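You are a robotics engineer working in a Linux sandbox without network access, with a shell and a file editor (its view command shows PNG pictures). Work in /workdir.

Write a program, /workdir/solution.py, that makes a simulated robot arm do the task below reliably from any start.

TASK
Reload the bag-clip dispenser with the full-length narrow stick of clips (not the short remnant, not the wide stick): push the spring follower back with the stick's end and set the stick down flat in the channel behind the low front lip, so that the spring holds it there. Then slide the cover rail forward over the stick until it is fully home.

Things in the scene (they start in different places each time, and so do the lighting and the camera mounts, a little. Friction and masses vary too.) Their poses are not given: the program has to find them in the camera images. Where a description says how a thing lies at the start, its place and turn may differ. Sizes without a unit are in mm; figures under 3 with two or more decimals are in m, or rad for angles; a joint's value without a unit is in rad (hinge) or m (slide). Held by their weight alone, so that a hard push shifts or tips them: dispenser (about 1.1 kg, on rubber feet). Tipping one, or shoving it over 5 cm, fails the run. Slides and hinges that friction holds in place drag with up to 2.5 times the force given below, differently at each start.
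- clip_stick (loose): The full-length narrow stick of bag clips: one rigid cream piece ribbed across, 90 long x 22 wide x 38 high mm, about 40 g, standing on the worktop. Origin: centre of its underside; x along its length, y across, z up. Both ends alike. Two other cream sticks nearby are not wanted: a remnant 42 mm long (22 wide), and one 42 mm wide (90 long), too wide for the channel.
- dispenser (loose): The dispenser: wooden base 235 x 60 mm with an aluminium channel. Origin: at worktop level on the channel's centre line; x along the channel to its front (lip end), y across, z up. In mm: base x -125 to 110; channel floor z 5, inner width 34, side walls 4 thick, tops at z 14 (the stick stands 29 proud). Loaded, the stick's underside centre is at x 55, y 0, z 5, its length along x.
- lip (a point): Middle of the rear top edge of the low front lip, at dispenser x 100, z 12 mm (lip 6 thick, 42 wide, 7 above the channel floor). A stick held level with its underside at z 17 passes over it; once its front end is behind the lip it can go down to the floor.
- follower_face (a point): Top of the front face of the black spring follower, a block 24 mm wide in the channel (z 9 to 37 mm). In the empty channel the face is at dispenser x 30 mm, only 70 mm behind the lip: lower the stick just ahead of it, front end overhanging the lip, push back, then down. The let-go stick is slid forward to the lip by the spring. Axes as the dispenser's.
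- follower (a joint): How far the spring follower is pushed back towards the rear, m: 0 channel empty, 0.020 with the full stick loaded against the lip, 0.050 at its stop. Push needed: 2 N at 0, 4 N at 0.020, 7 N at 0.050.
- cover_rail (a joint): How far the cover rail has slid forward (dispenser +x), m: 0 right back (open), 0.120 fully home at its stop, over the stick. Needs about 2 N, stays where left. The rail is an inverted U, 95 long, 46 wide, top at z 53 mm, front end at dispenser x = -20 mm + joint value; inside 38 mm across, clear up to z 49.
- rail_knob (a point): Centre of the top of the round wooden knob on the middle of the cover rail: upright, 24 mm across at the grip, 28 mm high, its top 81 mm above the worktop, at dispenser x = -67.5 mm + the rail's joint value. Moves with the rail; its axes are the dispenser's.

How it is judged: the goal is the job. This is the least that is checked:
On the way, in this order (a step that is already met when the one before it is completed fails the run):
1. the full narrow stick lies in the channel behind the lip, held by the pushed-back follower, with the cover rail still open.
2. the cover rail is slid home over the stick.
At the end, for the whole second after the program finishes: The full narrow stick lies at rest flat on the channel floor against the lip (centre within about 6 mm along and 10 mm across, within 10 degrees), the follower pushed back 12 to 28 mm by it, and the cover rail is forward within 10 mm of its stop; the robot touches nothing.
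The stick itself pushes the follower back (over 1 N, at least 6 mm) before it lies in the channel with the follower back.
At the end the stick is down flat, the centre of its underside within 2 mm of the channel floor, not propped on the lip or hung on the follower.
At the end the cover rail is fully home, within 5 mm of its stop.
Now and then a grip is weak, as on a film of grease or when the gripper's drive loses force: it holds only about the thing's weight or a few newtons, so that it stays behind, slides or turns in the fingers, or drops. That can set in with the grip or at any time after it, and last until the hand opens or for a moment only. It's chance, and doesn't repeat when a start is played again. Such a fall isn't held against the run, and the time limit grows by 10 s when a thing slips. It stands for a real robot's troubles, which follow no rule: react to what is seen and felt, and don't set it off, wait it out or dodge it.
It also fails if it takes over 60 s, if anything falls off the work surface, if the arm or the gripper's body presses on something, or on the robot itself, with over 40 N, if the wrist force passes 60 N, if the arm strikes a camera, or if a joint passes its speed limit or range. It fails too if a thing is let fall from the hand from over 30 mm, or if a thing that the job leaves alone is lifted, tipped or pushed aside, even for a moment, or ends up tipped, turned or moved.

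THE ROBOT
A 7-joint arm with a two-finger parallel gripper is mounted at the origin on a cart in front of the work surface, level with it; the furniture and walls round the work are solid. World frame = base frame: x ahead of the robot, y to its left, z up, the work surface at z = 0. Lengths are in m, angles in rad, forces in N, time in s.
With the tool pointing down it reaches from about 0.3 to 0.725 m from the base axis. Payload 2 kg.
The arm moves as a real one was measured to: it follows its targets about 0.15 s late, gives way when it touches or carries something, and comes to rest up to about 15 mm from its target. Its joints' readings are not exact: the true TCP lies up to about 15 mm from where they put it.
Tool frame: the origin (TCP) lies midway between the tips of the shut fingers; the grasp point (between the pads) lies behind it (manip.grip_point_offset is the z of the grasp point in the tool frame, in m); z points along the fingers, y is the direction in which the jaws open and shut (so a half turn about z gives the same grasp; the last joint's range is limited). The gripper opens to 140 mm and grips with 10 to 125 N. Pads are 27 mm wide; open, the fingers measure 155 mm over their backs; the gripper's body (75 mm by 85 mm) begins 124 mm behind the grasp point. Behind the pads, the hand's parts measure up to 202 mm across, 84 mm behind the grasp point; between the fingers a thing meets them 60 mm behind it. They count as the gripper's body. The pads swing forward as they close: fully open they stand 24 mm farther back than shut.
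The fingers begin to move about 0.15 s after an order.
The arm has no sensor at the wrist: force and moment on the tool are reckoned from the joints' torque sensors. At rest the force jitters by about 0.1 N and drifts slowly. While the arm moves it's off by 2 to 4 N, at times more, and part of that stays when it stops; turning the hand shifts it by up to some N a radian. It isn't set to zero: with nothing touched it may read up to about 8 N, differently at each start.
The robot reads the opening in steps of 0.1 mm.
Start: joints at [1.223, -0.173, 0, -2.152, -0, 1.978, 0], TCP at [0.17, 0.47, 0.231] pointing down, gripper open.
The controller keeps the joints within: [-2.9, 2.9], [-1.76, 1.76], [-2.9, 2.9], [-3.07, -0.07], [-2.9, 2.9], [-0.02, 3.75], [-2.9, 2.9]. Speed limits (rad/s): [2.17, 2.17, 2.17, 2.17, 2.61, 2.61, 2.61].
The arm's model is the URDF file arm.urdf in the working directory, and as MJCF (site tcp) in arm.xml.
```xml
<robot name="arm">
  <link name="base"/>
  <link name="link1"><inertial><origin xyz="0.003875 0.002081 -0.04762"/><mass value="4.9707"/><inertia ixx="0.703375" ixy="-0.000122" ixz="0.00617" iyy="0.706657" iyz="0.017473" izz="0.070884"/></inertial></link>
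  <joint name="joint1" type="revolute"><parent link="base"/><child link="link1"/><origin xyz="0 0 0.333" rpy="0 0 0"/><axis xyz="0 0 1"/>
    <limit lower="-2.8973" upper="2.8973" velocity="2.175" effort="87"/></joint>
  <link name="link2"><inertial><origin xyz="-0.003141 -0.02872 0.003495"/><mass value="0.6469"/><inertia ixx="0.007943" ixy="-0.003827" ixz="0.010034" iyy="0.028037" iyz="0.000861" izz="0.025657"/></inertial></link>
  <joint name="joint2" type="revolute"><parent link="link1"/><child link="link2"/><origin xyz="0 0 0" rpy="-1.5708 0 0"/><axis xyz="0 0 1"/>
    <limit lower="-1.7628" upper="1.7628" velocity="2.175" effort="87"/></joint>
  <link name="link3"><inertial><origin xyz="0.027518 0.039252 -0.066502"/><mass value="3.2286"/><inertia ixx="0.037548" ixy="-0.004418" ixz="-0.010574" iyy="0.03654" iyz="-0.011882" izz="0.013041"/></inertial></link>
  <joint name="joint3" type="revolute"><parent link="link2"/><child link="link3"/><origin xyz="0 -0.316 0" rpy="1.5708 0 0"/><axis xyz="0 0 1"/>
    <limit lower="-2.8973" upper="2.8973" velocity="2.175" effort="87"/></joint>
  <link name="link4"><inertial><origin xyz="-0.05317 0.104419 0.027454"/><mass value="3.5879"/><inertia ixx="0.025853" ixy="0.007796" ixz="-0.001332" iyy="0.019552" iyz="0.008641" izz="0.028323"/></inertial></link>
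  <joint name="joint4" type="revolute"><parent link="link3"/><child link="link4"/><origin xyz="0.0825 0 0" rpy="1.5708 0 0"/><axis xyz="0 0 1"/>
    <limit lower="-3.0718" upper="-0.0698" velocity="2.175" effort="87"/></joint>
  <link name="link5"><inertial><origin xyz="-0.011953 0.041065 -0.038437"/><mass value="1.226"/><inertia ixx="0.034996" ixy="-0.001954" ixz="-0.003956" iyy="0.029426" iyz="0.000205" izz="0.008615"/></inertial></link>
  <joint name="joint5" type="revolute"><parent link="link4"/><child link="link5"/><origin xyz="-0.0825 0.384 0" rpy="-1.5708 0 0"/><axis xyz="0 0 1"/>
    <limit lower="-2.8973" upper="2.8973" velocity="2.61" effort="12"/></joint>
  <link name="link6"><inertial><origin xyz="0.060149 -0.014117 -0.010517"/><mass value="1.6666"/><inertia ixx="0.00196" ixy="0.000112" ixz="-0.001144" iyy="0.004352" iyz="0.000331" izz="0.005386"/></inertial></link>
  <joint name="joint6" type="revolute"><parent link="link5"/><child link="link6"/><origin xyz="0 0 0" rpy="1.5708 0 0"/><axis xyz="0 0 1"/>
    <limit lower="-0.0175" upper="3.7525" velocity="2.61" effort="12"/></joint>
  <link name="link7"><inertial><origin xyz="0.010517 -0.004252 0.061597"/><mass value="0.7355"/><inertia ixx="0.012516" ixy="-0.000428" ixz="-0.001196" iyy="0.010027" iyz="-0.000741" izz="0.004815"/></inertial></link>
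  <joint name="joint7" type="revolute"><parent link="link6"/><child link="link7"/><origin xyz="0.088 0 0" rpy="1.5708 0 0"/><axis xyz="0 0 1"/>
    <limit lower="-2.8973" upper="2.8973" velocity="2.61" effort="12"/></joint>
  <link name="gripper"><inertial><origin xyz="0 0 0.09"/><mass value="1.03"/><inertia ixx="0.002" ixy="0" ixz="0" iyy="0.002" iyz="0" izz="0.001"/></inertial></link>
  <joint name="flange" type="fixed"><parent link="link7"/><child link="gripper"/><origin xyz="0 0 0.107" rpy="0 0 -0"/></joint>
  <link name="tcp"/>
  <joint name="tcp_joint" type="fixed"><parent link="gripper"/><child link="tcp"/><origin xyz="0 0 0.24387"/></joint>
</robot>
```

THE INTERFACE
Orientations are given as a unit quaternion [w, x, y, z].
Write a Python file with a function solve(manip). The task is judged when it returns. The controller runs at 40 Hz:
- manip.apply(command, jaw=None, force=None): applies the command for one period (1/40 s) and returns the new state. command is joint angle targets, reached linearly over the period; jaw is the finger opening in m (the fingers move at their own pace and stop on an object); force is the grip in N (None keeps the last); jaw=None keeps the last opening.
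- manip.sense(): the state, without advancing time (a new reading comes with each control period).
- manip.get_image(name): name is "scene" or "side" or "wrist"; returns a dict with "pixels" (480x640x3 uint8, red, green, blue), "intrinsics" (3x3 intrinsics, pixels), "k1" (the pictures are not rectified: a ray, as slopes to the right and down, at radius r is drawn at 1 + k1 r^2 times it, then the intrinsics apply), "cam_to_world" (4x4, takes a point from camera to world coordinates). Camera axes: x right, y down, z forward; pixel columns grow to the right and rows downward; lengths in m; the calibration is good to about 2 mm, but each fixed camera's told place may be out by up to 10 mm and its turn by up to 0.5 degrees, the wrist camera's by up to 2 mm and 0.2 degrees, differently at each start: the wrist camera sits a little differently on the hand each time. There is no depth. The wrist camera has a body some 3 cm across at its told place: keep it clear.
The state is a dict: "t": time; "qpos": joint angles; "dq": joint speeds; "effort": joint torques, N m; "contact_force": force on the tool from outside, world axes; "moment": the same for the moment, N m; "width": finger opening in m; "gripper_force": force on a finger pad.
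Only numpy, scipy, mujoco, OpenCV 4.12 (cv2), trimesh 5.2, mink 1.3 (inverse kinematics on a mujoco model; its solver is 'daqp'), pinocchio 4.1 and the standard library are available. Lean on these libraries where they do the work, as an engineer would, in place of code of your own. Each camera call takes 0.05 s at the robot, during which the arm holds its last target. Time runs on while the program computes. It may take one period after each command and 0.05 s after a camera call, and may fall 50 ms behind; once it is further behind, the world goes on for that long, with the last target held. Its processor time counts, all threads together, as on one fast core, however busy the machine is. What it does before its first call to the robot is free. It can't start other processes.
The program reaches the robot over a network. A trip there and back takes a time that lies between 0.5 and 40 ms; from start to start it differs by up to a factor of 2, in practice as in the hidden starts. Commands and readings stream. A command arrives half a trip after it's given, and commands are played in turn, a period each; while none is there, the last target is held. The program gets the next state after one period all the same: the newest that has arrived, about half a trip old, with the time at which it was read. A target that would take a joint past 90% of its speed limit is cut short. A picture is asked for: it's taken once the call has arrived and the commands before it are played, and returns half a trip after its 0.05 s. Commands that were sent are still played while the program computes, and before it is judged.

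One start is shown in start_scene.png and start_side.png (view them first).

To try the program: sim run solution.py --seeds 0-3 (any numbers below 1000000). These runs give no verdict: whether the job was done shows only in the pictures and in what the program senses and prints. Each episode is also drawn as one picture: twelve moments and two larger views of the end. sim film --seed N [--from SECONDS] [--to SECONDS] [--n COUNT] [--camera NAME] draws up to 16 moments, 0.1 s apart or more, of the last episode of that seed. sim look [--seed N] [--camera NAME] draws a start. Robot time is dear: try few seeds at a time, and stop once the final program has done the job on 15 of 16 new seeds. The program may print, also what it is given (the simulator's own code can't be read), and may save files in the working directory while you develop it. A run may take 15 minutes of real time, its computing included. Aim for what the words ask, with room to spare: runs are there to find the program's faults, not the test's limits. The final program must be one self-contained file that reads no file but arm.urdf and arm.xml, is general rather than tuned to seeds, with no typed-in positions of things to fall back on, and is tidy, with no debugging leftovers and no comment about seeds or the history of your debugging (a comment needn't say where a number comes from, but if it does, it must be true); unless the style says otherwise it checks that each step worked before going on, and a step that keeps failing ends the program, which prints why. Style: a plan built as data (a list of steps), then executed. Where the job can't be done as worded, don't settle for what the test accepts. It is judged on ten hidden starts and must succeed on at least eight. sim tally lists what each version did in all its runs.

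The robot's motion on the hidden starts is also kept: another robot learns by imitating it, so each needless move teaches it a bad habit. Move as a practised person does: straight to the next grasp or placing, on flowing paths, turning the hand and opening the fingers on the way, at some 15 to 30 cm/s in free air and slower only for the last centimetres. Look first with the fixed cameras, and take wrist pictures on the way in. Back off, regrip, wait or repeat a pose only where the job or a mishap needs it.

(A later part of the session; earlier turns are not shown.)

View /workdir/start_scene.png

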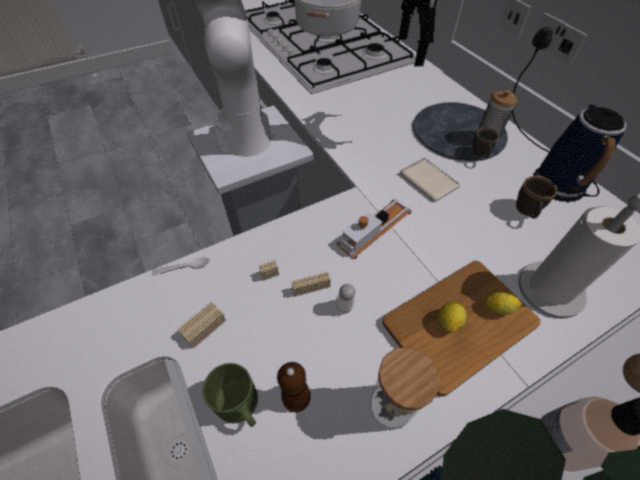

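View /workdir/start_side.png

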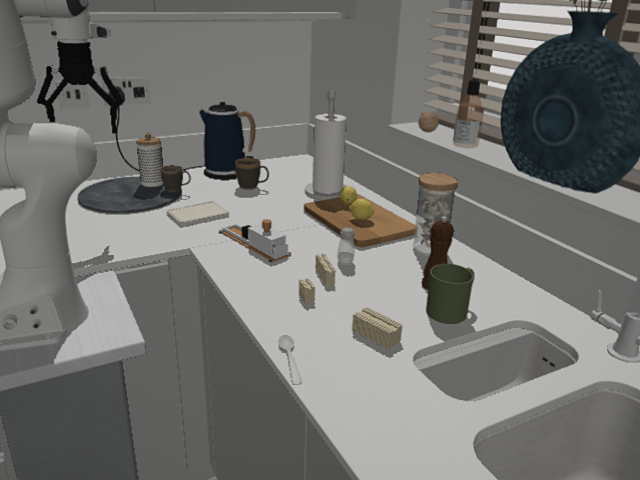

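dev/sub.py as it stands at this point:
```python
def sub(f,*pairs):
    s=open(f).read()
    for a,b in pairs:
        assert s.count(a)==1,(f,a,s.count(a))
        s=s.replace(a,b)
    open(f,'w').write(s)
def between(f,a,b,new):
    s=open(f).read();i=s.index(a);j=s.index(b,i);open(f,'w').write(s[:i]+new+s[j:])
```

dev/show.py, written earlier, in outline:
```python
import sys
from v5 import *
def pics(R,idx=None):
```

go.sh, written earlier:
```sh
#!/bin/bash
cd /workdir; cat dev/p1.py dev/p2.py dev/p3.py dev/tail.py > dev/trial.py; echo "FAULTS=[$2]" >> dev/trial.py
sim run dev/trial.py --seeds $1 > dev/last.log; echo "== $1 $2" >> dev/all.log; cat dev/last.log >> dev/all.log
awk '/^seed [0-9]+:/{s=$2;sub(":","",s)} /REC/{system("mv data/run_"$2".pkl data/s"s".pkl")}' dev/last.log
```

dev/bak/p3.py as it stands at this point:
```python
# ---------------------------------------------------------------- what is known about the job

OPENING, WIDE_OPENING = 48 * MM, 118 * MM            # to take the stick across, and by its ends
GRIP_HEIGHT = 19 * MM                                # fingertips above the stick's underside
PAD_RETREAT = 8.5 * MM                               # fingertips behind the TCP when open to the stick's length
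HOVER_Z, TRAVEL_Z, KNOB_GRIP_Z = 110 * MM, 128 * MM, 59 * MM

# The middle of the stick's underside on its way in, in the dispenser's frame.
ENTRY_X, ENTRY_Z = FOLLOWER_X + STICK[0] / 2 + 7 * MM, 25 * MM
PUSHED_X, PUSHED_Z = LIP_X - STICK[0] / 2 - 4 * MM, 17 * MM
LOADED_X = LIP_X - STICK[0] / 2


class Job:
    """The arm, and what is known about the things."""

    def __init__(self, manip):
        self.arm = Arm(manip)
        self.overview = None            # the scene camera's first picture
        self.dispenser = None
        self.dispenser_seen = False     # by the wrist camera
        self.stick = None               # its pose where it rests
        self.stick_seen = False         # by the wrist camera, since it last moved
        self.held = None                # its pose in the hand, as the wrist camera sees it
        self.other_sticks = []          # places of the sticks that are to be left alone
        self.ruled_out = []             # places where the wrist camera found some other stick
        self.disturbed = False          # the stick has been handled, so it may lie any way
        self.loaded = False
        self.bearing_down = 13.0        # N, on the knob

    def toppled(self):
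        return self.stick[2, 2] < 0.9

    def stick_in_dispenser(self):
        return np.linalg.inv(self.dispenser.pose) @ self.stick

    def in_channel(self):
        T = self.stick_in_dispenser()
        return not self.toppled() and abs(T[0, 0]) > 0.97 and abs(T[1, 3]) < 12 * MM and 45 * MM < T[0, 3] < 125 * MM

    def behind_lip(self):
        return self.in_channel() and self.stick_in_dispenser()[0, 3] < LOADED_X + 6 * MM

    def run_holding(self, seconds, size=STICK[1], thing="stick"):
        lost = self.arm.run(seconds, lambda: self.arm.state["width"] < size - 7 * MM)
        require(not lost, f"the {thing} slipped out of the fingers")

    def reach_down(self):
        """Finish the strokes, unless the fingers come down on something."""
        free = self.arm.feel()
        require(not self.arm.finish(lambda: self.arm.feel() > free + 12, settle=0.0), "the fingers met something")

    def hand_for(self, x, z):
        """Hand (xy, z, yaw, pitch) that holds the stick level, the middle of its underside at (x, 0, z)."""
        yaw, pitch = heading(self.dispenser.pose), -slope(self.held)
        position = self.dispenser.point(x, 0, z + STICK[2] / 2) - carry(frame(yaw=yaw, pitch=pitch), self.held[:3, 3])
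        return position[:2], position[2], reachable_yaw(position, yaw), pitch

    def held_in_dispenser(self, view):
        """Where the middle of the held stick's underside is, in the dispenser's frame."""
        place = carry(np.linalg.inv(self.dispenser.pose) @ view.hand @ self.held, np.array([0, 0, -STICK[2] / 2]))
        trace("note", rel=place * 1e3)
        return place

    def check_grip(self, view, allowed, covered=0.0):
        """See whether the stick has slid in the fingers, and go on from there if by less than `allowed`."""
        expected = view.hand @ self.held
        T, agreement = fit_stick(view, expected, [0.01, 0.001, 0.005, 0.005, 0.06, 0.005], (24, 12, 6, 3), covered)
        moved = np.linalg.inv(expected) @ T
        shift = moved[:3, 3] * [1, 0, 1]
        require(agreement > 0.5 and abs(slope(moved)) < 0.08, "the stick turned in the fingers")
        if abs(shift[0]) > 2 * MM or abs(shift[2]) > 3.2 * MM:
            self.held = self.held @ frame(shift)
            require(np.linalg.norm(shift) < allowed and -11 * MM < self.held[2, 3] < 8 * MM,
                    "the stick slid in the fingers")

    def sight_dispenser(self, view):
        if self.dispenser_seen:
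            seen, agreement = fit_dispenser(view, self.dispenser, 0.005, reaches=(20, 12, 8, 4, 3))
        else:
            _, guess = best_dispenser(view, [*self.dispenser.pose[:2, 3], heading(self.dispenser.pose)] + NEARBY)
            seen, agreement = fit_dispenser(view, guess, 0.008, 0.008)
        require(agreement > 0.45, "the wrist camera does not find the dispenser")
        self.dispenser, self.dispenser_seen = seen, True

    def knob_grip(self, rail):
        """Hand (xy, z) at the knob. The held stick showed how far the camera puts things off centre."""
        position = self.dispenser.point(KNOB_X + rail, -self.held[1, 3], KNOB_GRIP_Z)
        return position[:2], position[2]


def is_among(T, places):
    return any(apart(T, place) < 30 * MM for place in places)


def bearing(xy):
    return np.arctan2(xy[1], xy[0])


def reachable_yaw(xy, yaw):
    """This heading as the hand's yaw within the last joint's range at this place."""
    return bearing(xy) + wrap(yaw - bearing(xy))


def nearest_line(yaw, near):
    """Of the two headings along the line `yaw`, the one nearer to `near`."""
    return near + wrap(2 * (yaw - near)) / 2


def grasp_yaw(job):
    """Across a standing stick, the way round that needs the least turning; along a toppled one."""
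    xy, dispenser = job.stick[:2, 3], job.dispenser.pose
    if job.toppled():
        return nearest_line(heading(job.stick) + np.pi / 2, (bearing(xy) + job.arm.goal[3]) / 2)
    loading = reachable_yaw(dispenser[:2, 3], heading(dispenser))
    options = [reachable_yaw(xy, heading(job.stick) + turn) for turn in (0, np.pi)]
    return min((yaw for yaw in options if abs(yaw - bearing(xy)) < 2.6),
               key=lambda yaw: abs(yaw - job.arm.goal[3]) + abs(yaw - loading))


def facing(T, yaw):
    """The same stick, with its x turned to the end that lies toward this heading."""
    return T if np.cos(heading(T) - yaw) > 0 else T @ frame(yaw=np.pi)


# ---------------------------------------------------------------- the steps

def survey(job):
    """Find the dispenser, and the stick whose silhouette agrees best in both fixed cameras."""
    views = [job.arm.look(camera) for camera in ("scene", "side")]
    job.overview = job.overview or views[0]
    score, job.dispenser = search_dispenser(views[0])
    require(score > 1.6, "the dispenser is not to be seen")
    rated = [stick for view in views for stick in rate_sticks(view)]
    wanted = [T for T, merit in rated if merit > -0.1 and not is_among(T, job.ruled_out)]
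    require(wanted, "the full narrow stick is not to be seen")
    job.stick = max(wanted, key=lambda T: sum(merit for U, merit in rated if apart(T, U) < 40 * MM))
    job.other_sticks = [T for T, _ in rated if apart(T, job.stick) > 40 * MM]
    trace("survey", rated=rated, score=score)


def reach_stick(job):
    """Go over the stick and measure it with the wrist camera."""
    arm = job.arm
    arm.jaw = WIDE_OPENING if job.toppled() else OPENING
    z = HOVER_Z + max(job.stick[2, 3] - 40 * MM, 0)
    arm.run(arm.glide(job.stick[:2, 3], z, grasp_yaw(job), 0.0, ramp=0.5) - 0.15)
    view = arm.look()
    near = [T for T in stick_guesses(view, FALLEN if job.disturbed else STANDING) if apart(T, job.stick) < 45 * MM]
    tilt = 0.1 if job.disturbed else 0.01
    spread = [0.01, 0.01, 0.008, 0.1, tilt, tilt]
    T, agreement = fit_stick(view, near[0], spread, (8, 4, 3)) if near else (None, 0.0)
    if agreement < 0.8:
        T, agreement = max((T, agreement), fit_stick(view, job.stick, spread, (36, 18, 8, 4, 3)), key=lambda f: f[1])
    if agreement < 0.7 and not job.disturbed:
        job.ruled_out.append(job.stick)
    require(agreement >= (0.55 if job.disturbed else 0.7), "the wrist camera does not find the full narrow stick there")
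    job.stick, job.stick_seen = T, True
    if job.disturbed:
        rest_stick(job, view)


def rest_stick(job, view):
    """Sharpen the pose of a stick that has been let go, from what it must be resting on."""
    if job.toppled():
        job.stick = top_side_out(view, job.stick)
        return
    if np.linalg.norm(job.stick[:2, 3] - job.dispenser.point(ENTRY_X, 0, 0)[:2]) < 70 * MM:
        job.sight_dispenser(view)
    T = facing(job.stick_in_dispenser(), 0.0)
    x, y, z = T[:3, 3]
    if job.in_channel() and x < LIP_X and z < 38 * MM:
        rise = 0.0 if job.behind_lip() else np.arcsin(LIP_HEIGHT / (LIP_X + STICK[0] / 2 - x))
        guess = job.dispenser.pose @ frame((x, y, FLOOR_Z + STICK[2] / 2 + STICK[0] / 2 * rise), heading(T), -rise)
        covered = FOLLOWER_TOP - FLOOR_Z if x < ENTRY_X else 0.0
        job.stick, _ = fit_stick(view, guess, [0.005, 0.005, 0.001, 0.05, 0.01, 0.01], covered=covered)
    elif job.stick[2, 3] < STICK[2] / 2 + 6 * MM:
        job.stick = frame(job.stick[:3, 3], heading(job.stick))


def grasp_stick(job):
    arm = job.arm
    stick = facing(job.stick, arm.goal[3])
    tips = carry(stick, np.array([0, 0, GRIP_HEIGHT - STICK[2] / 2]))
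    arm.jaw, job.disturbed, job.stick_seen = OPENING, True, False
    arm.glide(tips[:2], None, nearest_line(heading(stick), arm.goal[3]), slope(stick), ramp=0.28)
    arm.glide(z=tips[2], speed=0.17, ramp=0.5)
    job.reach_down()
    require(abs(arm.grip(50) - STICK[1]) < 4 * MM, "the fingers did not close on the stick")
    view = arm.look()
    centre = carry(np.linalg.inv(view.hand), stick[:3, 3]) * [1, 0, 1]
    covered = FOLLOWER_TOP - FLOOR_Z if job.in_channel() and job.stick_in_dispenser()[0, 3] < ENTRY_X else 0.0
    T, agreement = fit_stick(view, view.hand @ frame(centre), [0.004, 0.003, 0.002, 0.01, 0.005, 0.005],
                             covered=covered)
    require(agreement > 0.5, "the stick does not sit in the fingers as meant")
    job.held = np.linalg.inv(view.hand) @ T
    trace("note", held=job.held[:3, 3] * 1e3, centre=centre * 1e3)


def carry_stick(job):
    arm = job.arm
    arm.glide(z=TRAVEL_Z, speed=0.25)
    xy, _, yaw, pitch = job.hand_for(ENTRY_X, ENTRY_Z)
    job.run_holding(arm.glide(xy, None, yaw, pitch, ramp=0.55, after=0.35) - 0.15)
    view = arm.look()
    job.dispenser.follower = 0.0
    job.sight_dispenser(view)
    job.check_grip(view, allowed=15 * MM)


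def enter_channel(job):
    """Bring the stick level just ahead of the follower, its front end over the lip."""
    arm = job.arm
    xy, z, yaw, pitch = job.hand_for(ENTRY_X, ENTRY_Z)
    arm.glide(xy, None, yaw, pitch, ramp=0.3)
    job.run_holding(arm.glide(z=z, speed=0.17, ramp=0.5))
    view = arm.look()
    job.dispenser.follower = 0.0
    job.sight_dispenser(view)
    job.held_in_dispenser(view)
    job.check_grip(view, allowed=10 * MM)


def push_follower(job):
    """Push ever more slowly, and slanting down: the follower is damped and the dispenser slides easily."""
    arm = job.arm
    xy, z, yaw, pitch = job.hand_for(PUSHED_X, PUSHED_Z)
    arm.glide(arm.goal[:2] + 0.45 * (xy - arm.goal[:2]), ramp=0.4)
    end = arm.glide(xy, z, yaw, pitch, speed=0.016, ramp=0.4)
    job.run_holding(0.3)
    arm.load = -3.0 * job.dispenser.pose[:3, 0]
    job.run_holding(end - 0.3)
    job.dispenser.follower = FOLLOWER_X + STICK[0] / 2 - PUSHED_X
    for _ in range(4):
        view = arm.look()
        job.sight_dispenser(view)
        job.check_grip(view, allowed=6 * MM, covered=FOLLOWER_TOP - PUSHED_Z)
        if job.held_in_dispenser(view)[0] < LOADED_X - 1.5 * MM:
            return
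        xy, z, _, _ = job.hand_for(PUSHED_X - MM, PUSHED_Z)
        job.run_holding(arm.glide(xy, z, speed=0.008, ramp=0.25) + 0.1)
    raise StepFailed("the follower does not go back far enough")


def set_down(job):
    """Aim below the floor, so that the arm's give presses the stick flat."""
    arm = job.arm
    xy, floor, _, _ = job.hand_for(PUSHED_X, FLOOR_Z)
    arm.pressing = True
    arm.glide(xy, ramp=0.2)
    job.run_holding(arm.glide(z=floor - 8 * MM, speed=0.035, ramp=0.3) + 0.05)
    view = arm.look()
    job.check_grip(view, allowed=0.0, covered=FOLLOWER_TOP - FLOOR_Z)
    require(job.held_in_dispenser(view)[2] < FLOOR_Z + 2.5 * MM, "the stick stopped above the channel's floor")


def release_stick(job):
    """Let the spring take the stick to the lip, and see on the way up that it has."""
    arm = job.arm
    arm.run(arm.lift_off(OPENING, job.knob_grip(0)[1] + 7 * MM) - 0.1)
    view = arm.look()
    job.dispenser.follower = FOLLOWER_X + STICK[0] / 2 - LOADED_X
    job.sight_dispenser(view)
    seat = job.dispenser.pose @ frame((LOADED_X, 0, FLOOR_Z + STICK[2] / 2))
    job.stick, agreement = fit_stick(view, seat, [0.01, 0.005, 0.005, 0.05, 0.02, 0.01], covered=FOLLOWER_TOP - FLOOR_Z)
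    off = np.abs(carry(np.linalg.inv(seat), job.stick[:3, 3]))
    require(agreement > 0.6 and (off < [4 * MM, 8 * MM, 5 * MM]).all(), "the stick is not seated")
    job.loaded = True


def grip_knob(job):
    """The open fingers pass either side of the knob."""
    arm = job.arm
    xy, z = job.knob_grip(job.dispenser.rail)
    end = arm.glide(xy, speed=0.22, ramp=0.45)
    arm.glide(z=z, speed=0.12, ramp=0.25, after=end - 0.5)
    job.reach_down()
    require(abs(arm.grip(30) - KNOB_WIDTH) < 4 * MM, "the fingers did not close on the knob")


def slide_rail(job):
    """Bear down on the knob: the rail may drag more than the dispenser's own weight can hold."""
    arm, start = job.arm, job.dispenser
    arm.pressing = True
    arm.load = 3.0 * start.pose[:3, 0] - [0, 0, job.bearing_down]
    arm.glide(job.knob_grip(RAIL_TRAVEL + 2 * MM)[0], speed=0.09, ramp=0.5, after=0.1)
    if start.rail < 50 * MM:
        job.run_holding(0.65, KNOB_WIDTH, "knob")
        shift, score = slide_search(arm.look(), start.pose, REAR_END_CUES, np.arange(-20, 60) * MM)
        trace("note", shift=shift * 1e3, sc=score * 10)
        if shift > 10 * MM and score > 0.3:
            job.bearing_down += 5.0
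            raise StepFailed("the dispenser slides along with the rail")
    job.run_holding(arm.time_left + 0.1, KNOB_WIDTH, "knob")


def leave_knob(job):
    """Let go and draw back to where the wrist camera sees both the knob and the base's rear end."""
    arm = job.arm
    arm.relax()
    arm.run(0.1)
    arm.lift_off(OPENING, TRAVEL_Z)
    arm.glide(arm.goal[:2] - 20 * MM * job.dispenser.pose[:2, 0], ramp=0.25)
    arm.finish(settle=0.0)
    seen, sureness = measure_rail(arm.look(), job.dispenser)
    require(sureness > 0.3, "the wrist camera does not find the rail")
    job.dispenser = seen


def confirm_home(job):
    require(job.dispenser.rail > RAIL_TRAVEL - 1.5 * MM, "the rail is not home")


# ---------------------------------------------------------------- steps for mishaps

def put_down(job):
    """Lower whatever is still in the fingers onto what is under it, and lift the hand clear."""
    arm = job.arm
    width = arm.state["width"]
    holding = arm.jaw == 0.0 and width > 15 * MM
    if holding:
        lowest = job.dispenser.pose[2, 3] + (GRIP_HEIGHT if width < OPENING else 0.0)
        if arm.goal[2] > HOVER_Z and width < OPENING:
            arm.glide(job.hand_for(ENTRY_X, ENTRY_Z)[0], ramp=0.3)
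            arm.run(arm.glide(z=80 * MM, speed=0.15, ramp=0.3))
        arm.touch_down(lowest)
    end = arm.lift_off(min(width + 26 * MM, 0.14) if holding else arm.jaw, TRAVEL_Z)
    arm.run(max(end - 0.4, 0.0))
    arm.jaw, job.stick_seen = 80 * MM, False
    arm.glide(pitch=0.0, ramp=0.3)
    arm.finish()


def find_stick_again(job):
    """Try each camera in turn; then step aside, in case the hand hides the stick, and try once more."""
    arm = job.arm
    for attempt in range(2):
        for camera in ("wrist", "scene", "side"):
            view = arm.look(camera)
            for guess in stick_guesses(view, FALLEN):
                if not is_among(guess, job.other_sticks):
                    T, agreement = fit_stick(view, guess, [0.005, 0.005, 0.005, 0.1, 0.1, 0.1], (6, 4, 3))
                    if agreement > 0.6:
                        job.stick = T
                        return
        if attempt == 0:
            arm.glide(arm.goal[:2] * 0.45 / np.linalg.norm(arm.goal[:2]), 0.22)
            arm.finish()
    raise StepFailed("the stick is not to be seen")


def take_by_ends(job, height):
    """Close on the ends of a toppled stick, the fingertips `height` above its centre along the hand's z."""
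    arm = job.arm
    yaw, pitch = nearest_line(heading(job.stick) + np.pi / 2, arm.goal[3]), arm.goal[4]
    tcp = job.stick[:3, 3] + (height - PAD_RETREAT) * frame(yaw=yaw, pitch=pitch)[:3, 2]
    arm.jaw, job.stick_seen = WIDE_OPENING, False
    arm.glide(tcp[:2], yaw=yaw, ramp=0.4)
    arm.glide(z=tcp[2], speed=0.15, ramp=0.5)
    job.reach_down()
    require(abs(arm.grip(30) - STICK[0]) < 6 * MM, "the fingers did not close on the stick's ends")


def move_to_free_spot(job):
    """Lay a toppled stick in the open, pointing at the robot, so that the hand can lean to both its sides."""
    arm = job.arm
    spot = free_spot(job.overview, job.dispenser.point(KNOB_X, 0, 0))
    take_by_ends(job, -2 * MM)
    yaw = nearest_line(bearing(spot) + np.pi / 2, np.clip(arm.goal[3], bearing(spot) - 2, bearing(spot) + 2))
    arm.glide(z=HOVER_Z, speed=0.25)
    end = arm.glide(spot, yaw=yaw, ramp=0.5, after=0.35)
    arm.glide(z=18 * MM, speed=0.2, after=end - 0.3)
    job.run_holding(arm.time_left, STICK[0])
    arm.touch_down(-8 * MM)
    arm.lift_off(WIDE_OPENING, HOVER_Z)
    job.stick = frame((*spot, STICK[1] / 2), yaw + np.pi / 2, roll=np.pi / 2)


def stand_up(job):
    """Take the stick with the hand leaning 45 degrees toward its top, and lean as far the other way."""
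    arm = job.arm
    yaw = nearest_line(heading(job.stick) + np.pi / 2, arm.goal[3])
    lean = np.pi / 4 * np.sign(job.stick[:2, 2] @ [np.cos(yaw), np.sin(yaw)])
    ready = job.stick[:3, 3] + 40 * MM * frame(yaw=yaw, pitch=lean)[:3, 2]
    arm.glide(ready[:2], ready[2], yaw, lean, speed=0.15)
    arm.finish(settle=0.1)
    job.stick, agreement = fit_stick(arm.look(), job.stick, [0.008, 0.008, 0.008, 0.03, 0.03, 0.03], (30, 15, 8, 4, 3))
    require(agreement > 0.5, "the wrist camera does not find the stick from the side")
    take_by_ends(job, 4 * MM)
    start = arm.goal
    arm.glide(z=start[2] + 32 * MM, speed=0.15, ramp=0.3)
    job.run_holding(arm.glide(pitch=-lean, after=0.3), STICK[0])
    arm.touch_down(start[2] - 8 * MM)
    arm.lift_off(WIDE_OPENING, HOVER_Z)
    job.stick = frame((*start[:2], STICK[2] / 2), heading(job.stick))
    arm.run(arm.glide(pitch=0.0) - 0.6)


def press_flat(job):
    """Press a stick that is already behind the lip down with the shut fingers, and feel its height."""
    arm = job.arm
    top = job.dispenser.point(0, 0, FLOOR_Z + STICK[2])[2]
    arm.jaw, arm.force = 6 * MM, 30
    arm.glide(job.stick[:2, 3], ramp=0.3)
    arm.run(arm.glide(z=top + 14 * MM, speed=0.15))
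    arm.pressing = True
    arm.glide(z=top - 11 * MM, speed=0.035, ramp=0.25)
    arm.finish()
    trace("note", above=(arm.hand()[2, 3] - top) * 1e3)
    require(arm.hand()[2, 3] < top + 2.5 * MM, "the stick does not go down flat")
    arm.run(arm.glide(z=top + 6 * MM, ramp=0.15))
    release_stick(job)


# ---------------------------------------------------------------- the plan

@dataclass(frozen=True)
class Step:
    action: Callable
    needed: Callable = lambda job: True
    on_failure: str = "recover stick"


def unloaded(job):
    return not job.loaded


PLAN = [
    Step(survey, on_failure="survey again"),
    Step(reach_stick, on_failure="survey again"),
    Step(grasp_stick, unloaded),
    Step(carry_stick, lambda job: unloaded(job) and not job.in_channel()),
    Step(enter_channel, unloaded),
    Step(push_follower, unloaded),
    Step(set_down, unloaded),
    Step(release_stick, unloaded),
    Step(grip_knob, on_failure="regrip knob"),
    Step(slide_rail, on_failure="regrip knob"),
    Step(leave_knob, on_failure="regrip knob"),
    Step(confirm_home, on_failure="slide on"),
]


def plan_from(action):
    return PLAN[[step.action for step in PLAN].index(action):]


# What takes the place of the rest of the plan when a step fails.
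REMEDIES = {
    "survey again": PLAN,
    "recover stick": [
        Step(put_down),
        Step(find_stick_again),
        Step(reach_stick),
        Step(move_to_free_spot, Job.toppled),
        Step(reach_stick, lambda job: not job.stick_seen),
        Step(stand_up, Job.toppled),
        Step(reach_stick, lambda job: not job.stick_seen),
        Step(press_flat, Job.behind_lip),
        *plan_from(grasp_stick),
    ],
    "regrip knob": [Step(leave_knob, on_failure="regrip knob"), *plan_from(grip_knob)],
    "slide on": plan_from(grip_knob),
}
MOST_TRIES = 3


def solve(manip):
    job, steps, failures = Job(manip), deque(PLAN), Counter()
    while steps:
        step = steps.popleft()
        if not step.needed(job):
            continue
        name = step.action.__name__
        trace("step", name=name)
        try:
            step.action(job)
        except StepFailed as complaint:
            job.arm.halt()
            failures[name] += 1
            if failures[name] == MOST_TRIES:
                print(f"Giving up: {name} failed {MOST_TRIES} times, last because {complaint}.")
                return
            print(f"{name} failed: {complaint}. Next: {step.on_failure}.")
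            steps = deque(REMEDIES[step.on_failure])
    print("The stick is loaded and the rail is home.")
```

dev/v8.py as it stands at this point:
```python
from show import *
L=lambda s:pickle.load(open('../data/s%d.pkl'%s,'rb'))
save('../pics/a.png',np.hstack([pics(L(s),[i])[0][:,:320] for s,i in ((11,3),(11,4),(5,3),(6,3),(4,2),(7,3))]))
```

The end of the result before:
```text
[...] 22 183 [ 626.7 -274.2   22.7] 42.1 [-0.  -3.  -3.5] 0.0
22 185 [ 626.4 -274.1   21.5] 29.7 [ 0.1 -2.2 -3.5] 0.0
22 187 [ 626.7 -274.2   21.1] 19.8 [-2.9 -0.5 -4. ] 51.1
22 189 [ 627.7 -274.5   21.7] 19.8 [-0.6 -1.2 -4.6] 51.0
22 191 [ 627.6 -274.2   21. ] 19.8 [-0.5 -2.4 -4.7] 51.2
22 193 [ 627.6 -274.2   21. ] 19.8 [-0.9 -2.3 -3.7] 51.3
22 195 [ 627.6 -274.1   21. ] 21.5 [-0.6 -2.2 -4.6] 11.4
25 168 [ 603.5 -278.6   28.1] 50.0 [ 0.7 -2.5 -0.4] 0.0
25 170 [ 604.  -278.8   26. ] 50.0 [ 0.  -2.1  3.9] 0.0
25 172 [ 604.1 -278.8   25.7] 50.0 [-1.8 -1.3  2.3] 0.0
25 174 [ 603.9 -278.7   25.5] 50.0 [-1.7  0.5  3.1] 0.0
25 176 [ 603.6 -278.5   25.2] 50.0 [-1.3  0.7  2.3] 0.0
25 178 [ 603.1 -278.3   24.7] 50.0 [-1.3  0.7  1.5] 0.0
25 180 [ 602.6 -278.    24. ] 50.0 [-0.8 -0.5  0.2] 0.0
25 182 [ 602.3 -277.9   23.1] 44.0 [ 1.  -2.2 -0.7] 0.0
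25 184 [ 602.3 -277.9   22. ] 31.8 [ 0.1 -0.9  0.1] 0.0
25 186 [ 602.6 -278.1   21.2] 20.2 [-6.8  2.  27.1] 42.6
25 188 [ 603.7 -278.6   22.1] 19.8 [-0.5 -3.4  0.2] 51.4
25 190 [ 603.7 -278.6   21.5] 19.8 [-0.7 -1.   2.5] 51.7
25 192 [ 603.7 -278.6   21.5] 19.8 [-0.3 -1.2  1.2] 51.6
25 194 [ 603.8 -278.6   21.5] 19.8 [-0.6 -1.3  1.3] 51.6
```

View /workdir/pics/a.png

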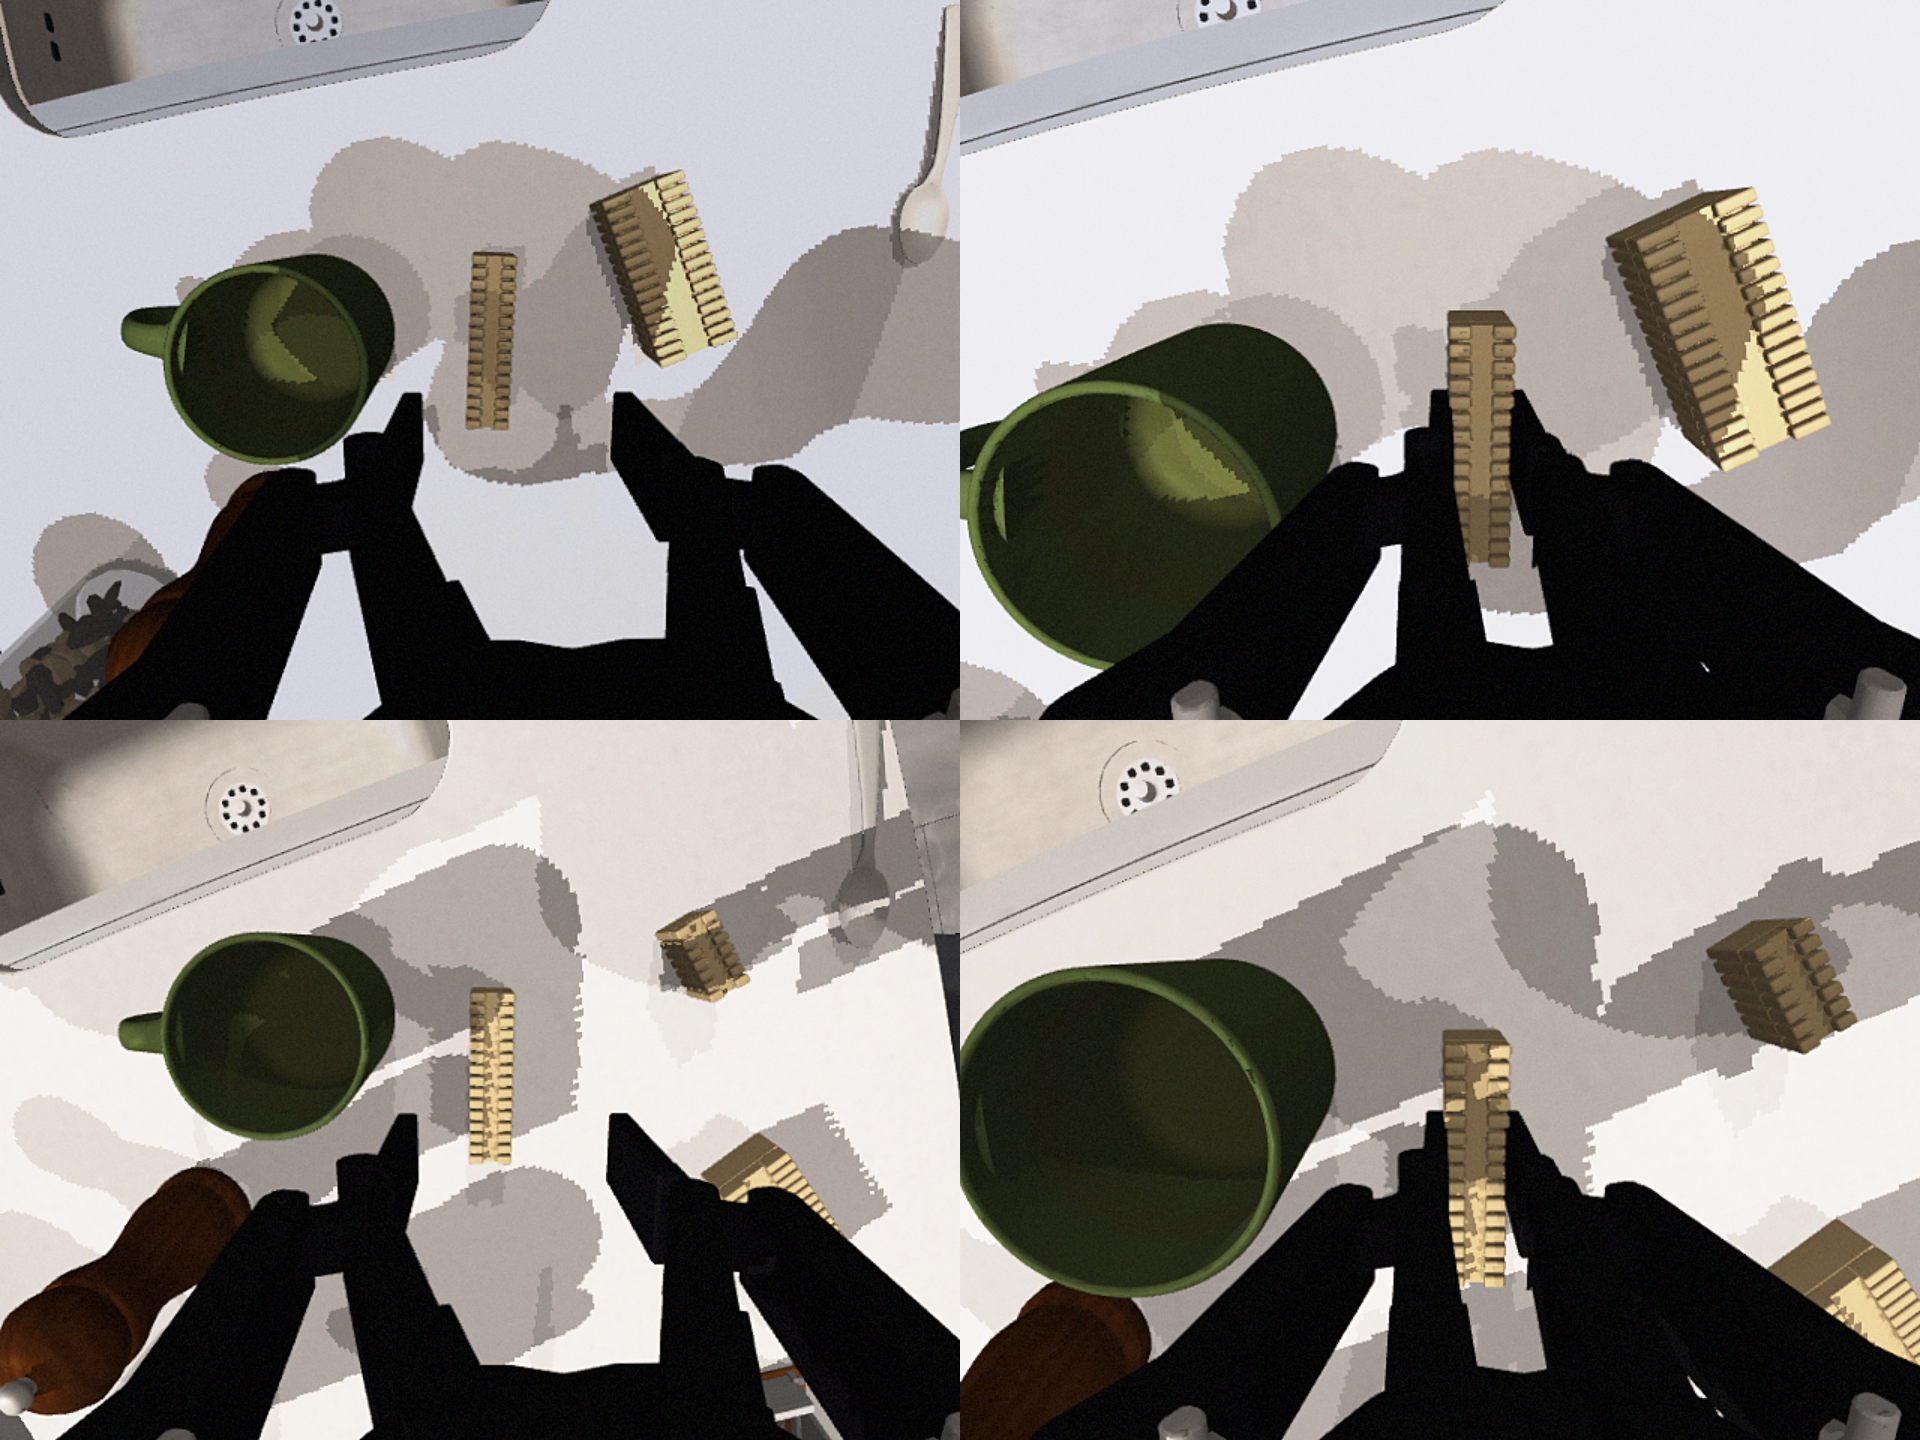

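```bash
cd /workdir/dev && python - <<'E'
from sub import *
sub('p3.py',
("GRIP_HEIGHT = 19 * MM ","GRIP_HEIGHT = 21 * MM "),
('''    def reach_down(self):
        """Finish the strokes, unless the fingers come down on something."""
        free = self.arm.feel()
        require(not self.arm.finish(lambda: self.arm.feel() > free + 12, settle=0.0), "the fingers met something")
''','''    def reach_down(self, to=-np.inf):
        """Play the strokes to their end or down to the height `to`, unless the fingers come down on something."""
        arm, limit = self.arm, self.arm.feel() + 12
        arm.finish(lambda: arm.feel() > limit or arm.now[2] < to, settle=0.0)
        require(arm.feel() <= limit, "the fingers met something")
'''),
('''    arm.jaw, job.disturbed, job.stick_seen = OPENING, True, False
    job.reach_down()
''','''    arm.jaw, job.disturbed, job.stick_seen = OPENING, True, False
    job.reach_down(to=stick[2, 3] + STICK[2] / 2 + 5 * MM)
    arm.jaw = STICK[1] + 10 * MM  # once astride the stick, a narrow hand keeps clear of tall things beside it
    job.reach_down()
'''))
E
./go.sh 22,25; cat last.log; python show.py p 22 25;python - <<'E'
from show import *
for s in (22,25):
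    R=pickle.load(open('../data/s%d.pkl'%s,'rb'))
    i=[x[2] for x in R['steps'] if x[1]=='grasp_stick'][0]
    for k in range(i+26,i+54,2): st=R['states'][k][1];print(s,k,R['ticks'][k]['hand'][:3,3]*1e3,'%.1f'%(st['width']*1e3),np.array(st['contact_force']),'%.1f'%st['gripper_force'])
E
```

View /workdir/pics/a.png

```text
seed 22: ran (17.94 s, 0.05 s of it while the program computed)
  peaks (forces smoothed over 0.04 s; joint_speed as a share of its limit): {'wrist_N': 12.02, 'joint_speed': 0.42}
  printed:
    0.07 survey
    0.29 reach_stick
          stick#3 1.00 [-1.  -0.3  4.  21.8  2.7  0. ]
    3.76 grasp_stick
          stick#4 1.00 [ 3.9  0.1 -0.3  0.7  0.2  0.7]
          {'held': '[ 4.5  0.1 -2. ]', 'centre': '[ 0.6  0.  -1.7]'}
    5.14 carry_stick
          disp#5 1.00 [  2.1   3.1   4.1   3.2   1.1 -10.4   1.4] [542.4 141.    4.1] rail 8.4
          stick#5 1.00 [ 0.3 -0.1 -0.2  0.7 22.7 -0.2]
    7.80 enter_channel
          disp#6 0.98 [ 2.9  0.3 -0.4  4.3  0.9 -1.7  0. ] [541.8 143.8   3.7] rail 8.4
          stick#6 1.00 [ 0.3 -0.  -0.2  0.5 27.  -0.2]
    8.89 push_follower
          disp#7 0.86 [-0.2  0.2  0.1  0.4  0.7 -3.3  0. ] [541.6 143.5   3.7] rail 8.4
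          stick#7 0.97 [-0.6 -0.2  1.2  0.6  6.2 -0.1]
    10.45 set_down
          stick#8 0.97 [-0.3 -0.   1.   1.2 17.6 -0.4]
    11.47 release_stick
          disp#9 0.89 [-0.8  0.  -1.2 -0.3  1.7 -1.6  0. ] [541.7 142.7   2.6] rail 8.4
          stick#9 1.00 [ 0.1  1.   0.9  8.   6.4 -3. ]
    12.20 grip_knob
    13.50 slide_rail
          {'shift': '-1.', 'sc': '9.7'}
    15.54 leave_knob
          disp#11 0.88 [ 1.  -0.   1.2 -6.7  1.5  4.2 -2.6] [542.  139.8   3.8] rail 121.9
          {'shift': '-4.', 'rail': '124.5', 'scores': '[10. 10.]'}
    16.62 confirm_home
    The stick is loaded and the rail is home.
    REC 6603454474
seed 25: ran (18.0 s, 0.1 s of it while the program computed)
  peaks (forces smoothed over 0.04 s; joint_speed as a share of its limit): {'wrist_N': 12.64, 'joint_speed': 0.4}
  printed:
    0.07 survey
    0.30 reach_stick
          stick#3 1.00 [-1.1 -0.2  4.1 22.2  1.7 -0.2]
    3.74 grasp_stick
          stick#4 0.97 [ 3.8 -1.6  0.2  1.   0.2  0.6]
          {'held': '[ 4.4 -1.6 -1. ]', 'centre': '[ 0.5  0.  -1.2]'}
    5.16 carry_stick
          disp#5 1.00 [ -4.1   2.3   4.8  17.7   1.  -12.8  -1.3] [523.3 104.2   4.8] rail 5.7
          stick#5 0.97 [ 0.2 -0.1 -0.   0.9 22.  -0.3]
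    7.68 enter_channel
          disp#6 0.96 [ 2.7  0.8 -0.6  5.9  0.6 -1.9  0. ] [522.8 107.    4.2] rail 5.7
          stick#6 0.97 [ 0.1 -0.1  0.   0.5 13.  -0.6]
    8.78 push_follower
          disp#7 0.86 [-0.1  0.3  0.8  0.   0.1 -3.9 -0. ] [522.5 107.    5. ] rail 5.7
          stick#7 0.97 [-0.5 -0.1  1.4  0.7 15.9 -0.3]
    10.38 set_down
          stick#8 0.97 [-0.4 -0.   1.6  0.3 23.9 -0.4]
    11.37 release_stick
          disp#9 0.89 [-1.1 -0.2 -1.6 -1.2  1.5 -2.1  0. ] [522.6 105.9   3.4] rail 5.7
          stick#9 1.00 [ 0.2  1.3  0.9  6.8  5.8 -3.6]
    12.11 grip_knob
    13.43 slide_rail
          {'shift': '-0.5', 'sc': '10.'}
    15.53 leave_knob
          disp#11 0.88 [ 1.2 -0.7  1.  -3.2  1.4  3.7 -2.9] [523.  103.    4.4] rail 121.6
          {'shift': '-4.', 'rail': '124.5', 'scores': '[10. 10.]'}
    16.63 confirm_home
    The stick is loaded and the rail is home.
    REC 6603766366
seed 22 drawn, picture: /workdir/pics/film_91_22.png
seed 25 drawn, picture: /workdir/pics/film_91_25.png
2 run
22 161 [ 626.2 -272.6   52.6] 50.0 [-2.1 -2.4 -4.4] 0.0
22 163 [ 626.8 -273.    45.7] 50.0 [-0.1 -1.5 -3.9] 0.0
22 165 [ 627.2 -273.5   39.4] 50.0 [-2.9 -2.2 -4.3] 0.0
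22 167 [ 627.5 -273.9   34.1] 47.7 [-1.1 -4.6 -5.3] 0.0
22 169 [ 627.8 -274.3   30.1] 36.0 [-0.3 -2.  -5.4] 0.0
22 171 [ 628.  -274.5   27.3] 32.1 [-1.5 -1.7 -4. ] 0.0
22 173 [ 628.2 -274.7   25.5] 32.0 [-1.  -2.1 -3.6] 0.0
22 175 [ 628.3 -274.7   24.7] 32.0 [-1.  -1.5 -4.7] 0.0
22 177 [ 628.3 -274.7   24.5] 32.0 [-1.5 -1.1 -4.5] 0.0
22 179 [ 628.3 -274.7   24.5] 32.0 [-0.8 -0.4 -4.3] 0.0
22 181 [ 628.2 -274.7   24.4] 32.0 [-1.1 -0.5 -3.7] 0.0
22 183 [ 628.  -274.6   24.3] 24.1 [-0.4 -1.4 -3.8] 0.0
22 185 [ 628.5 -274.8   25. ] 19.5 [-0.3 -1.5 -2.2] 51.4
22 187 [ 628.3 -274.8   24.6] 19.5 [-1.1 -0.7 -4.3] 51.5
25 160 [ 602.6 -277.9   53.3] 50.0 [ 0.4 -0.2  1.9] 0.0
25 162 [ 602.9 -278.1   46. ] 50.0 [-0.  -1.   1.1] 0.0
25 164 [ 603.1 -278.2   39.6] 50.0 [-0.4 -0.8 -0.8] 0.0
25 166 [ 603.3 -278.4   34.1] 49.1 [ 0.4 -2.6 -0.5] 0.0
25 168 [ 603.5 -278.6   30. ] 38.0 [ 0.7 -2.5 -0.5] 0.0
25 170 [ 603.7 -278.7   27. ] 32.2 [ 0.7 -3.1  0.6] 0.0
25 172 [ 603.9 -278.8   25.2] 32.0 [-1.7 -2.2 -0.2] 0.0
25 174 [ 604.  -278.9   24.3] 32.0 [-0.8  0.4  0.6] 0.0
25 176 [ 604.  -278.8   24.1] 32.0 [-0.9  0.9  0.8] 0.0
25 178 [ 604.  -278.9   24.1] 32.0 [-1.1  1.1  0.9] 0.0
25 180 [ 604.  -278.8   24.1] 32.0 [-0.9  0.7  0.2] 0.0
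25 182 [ 603.9 -278.8   24. ] 26.1 [-0.3  0.1 -0.1] 0.0
25 184 [ 604.3 -279.    24.5] 19.7 [ 1.  -0.3  1.4] 51.1
25 186 [ 604.6 -279.1   24.6] 19.7 [-1.3  0.4 -0.2] 51.1
```

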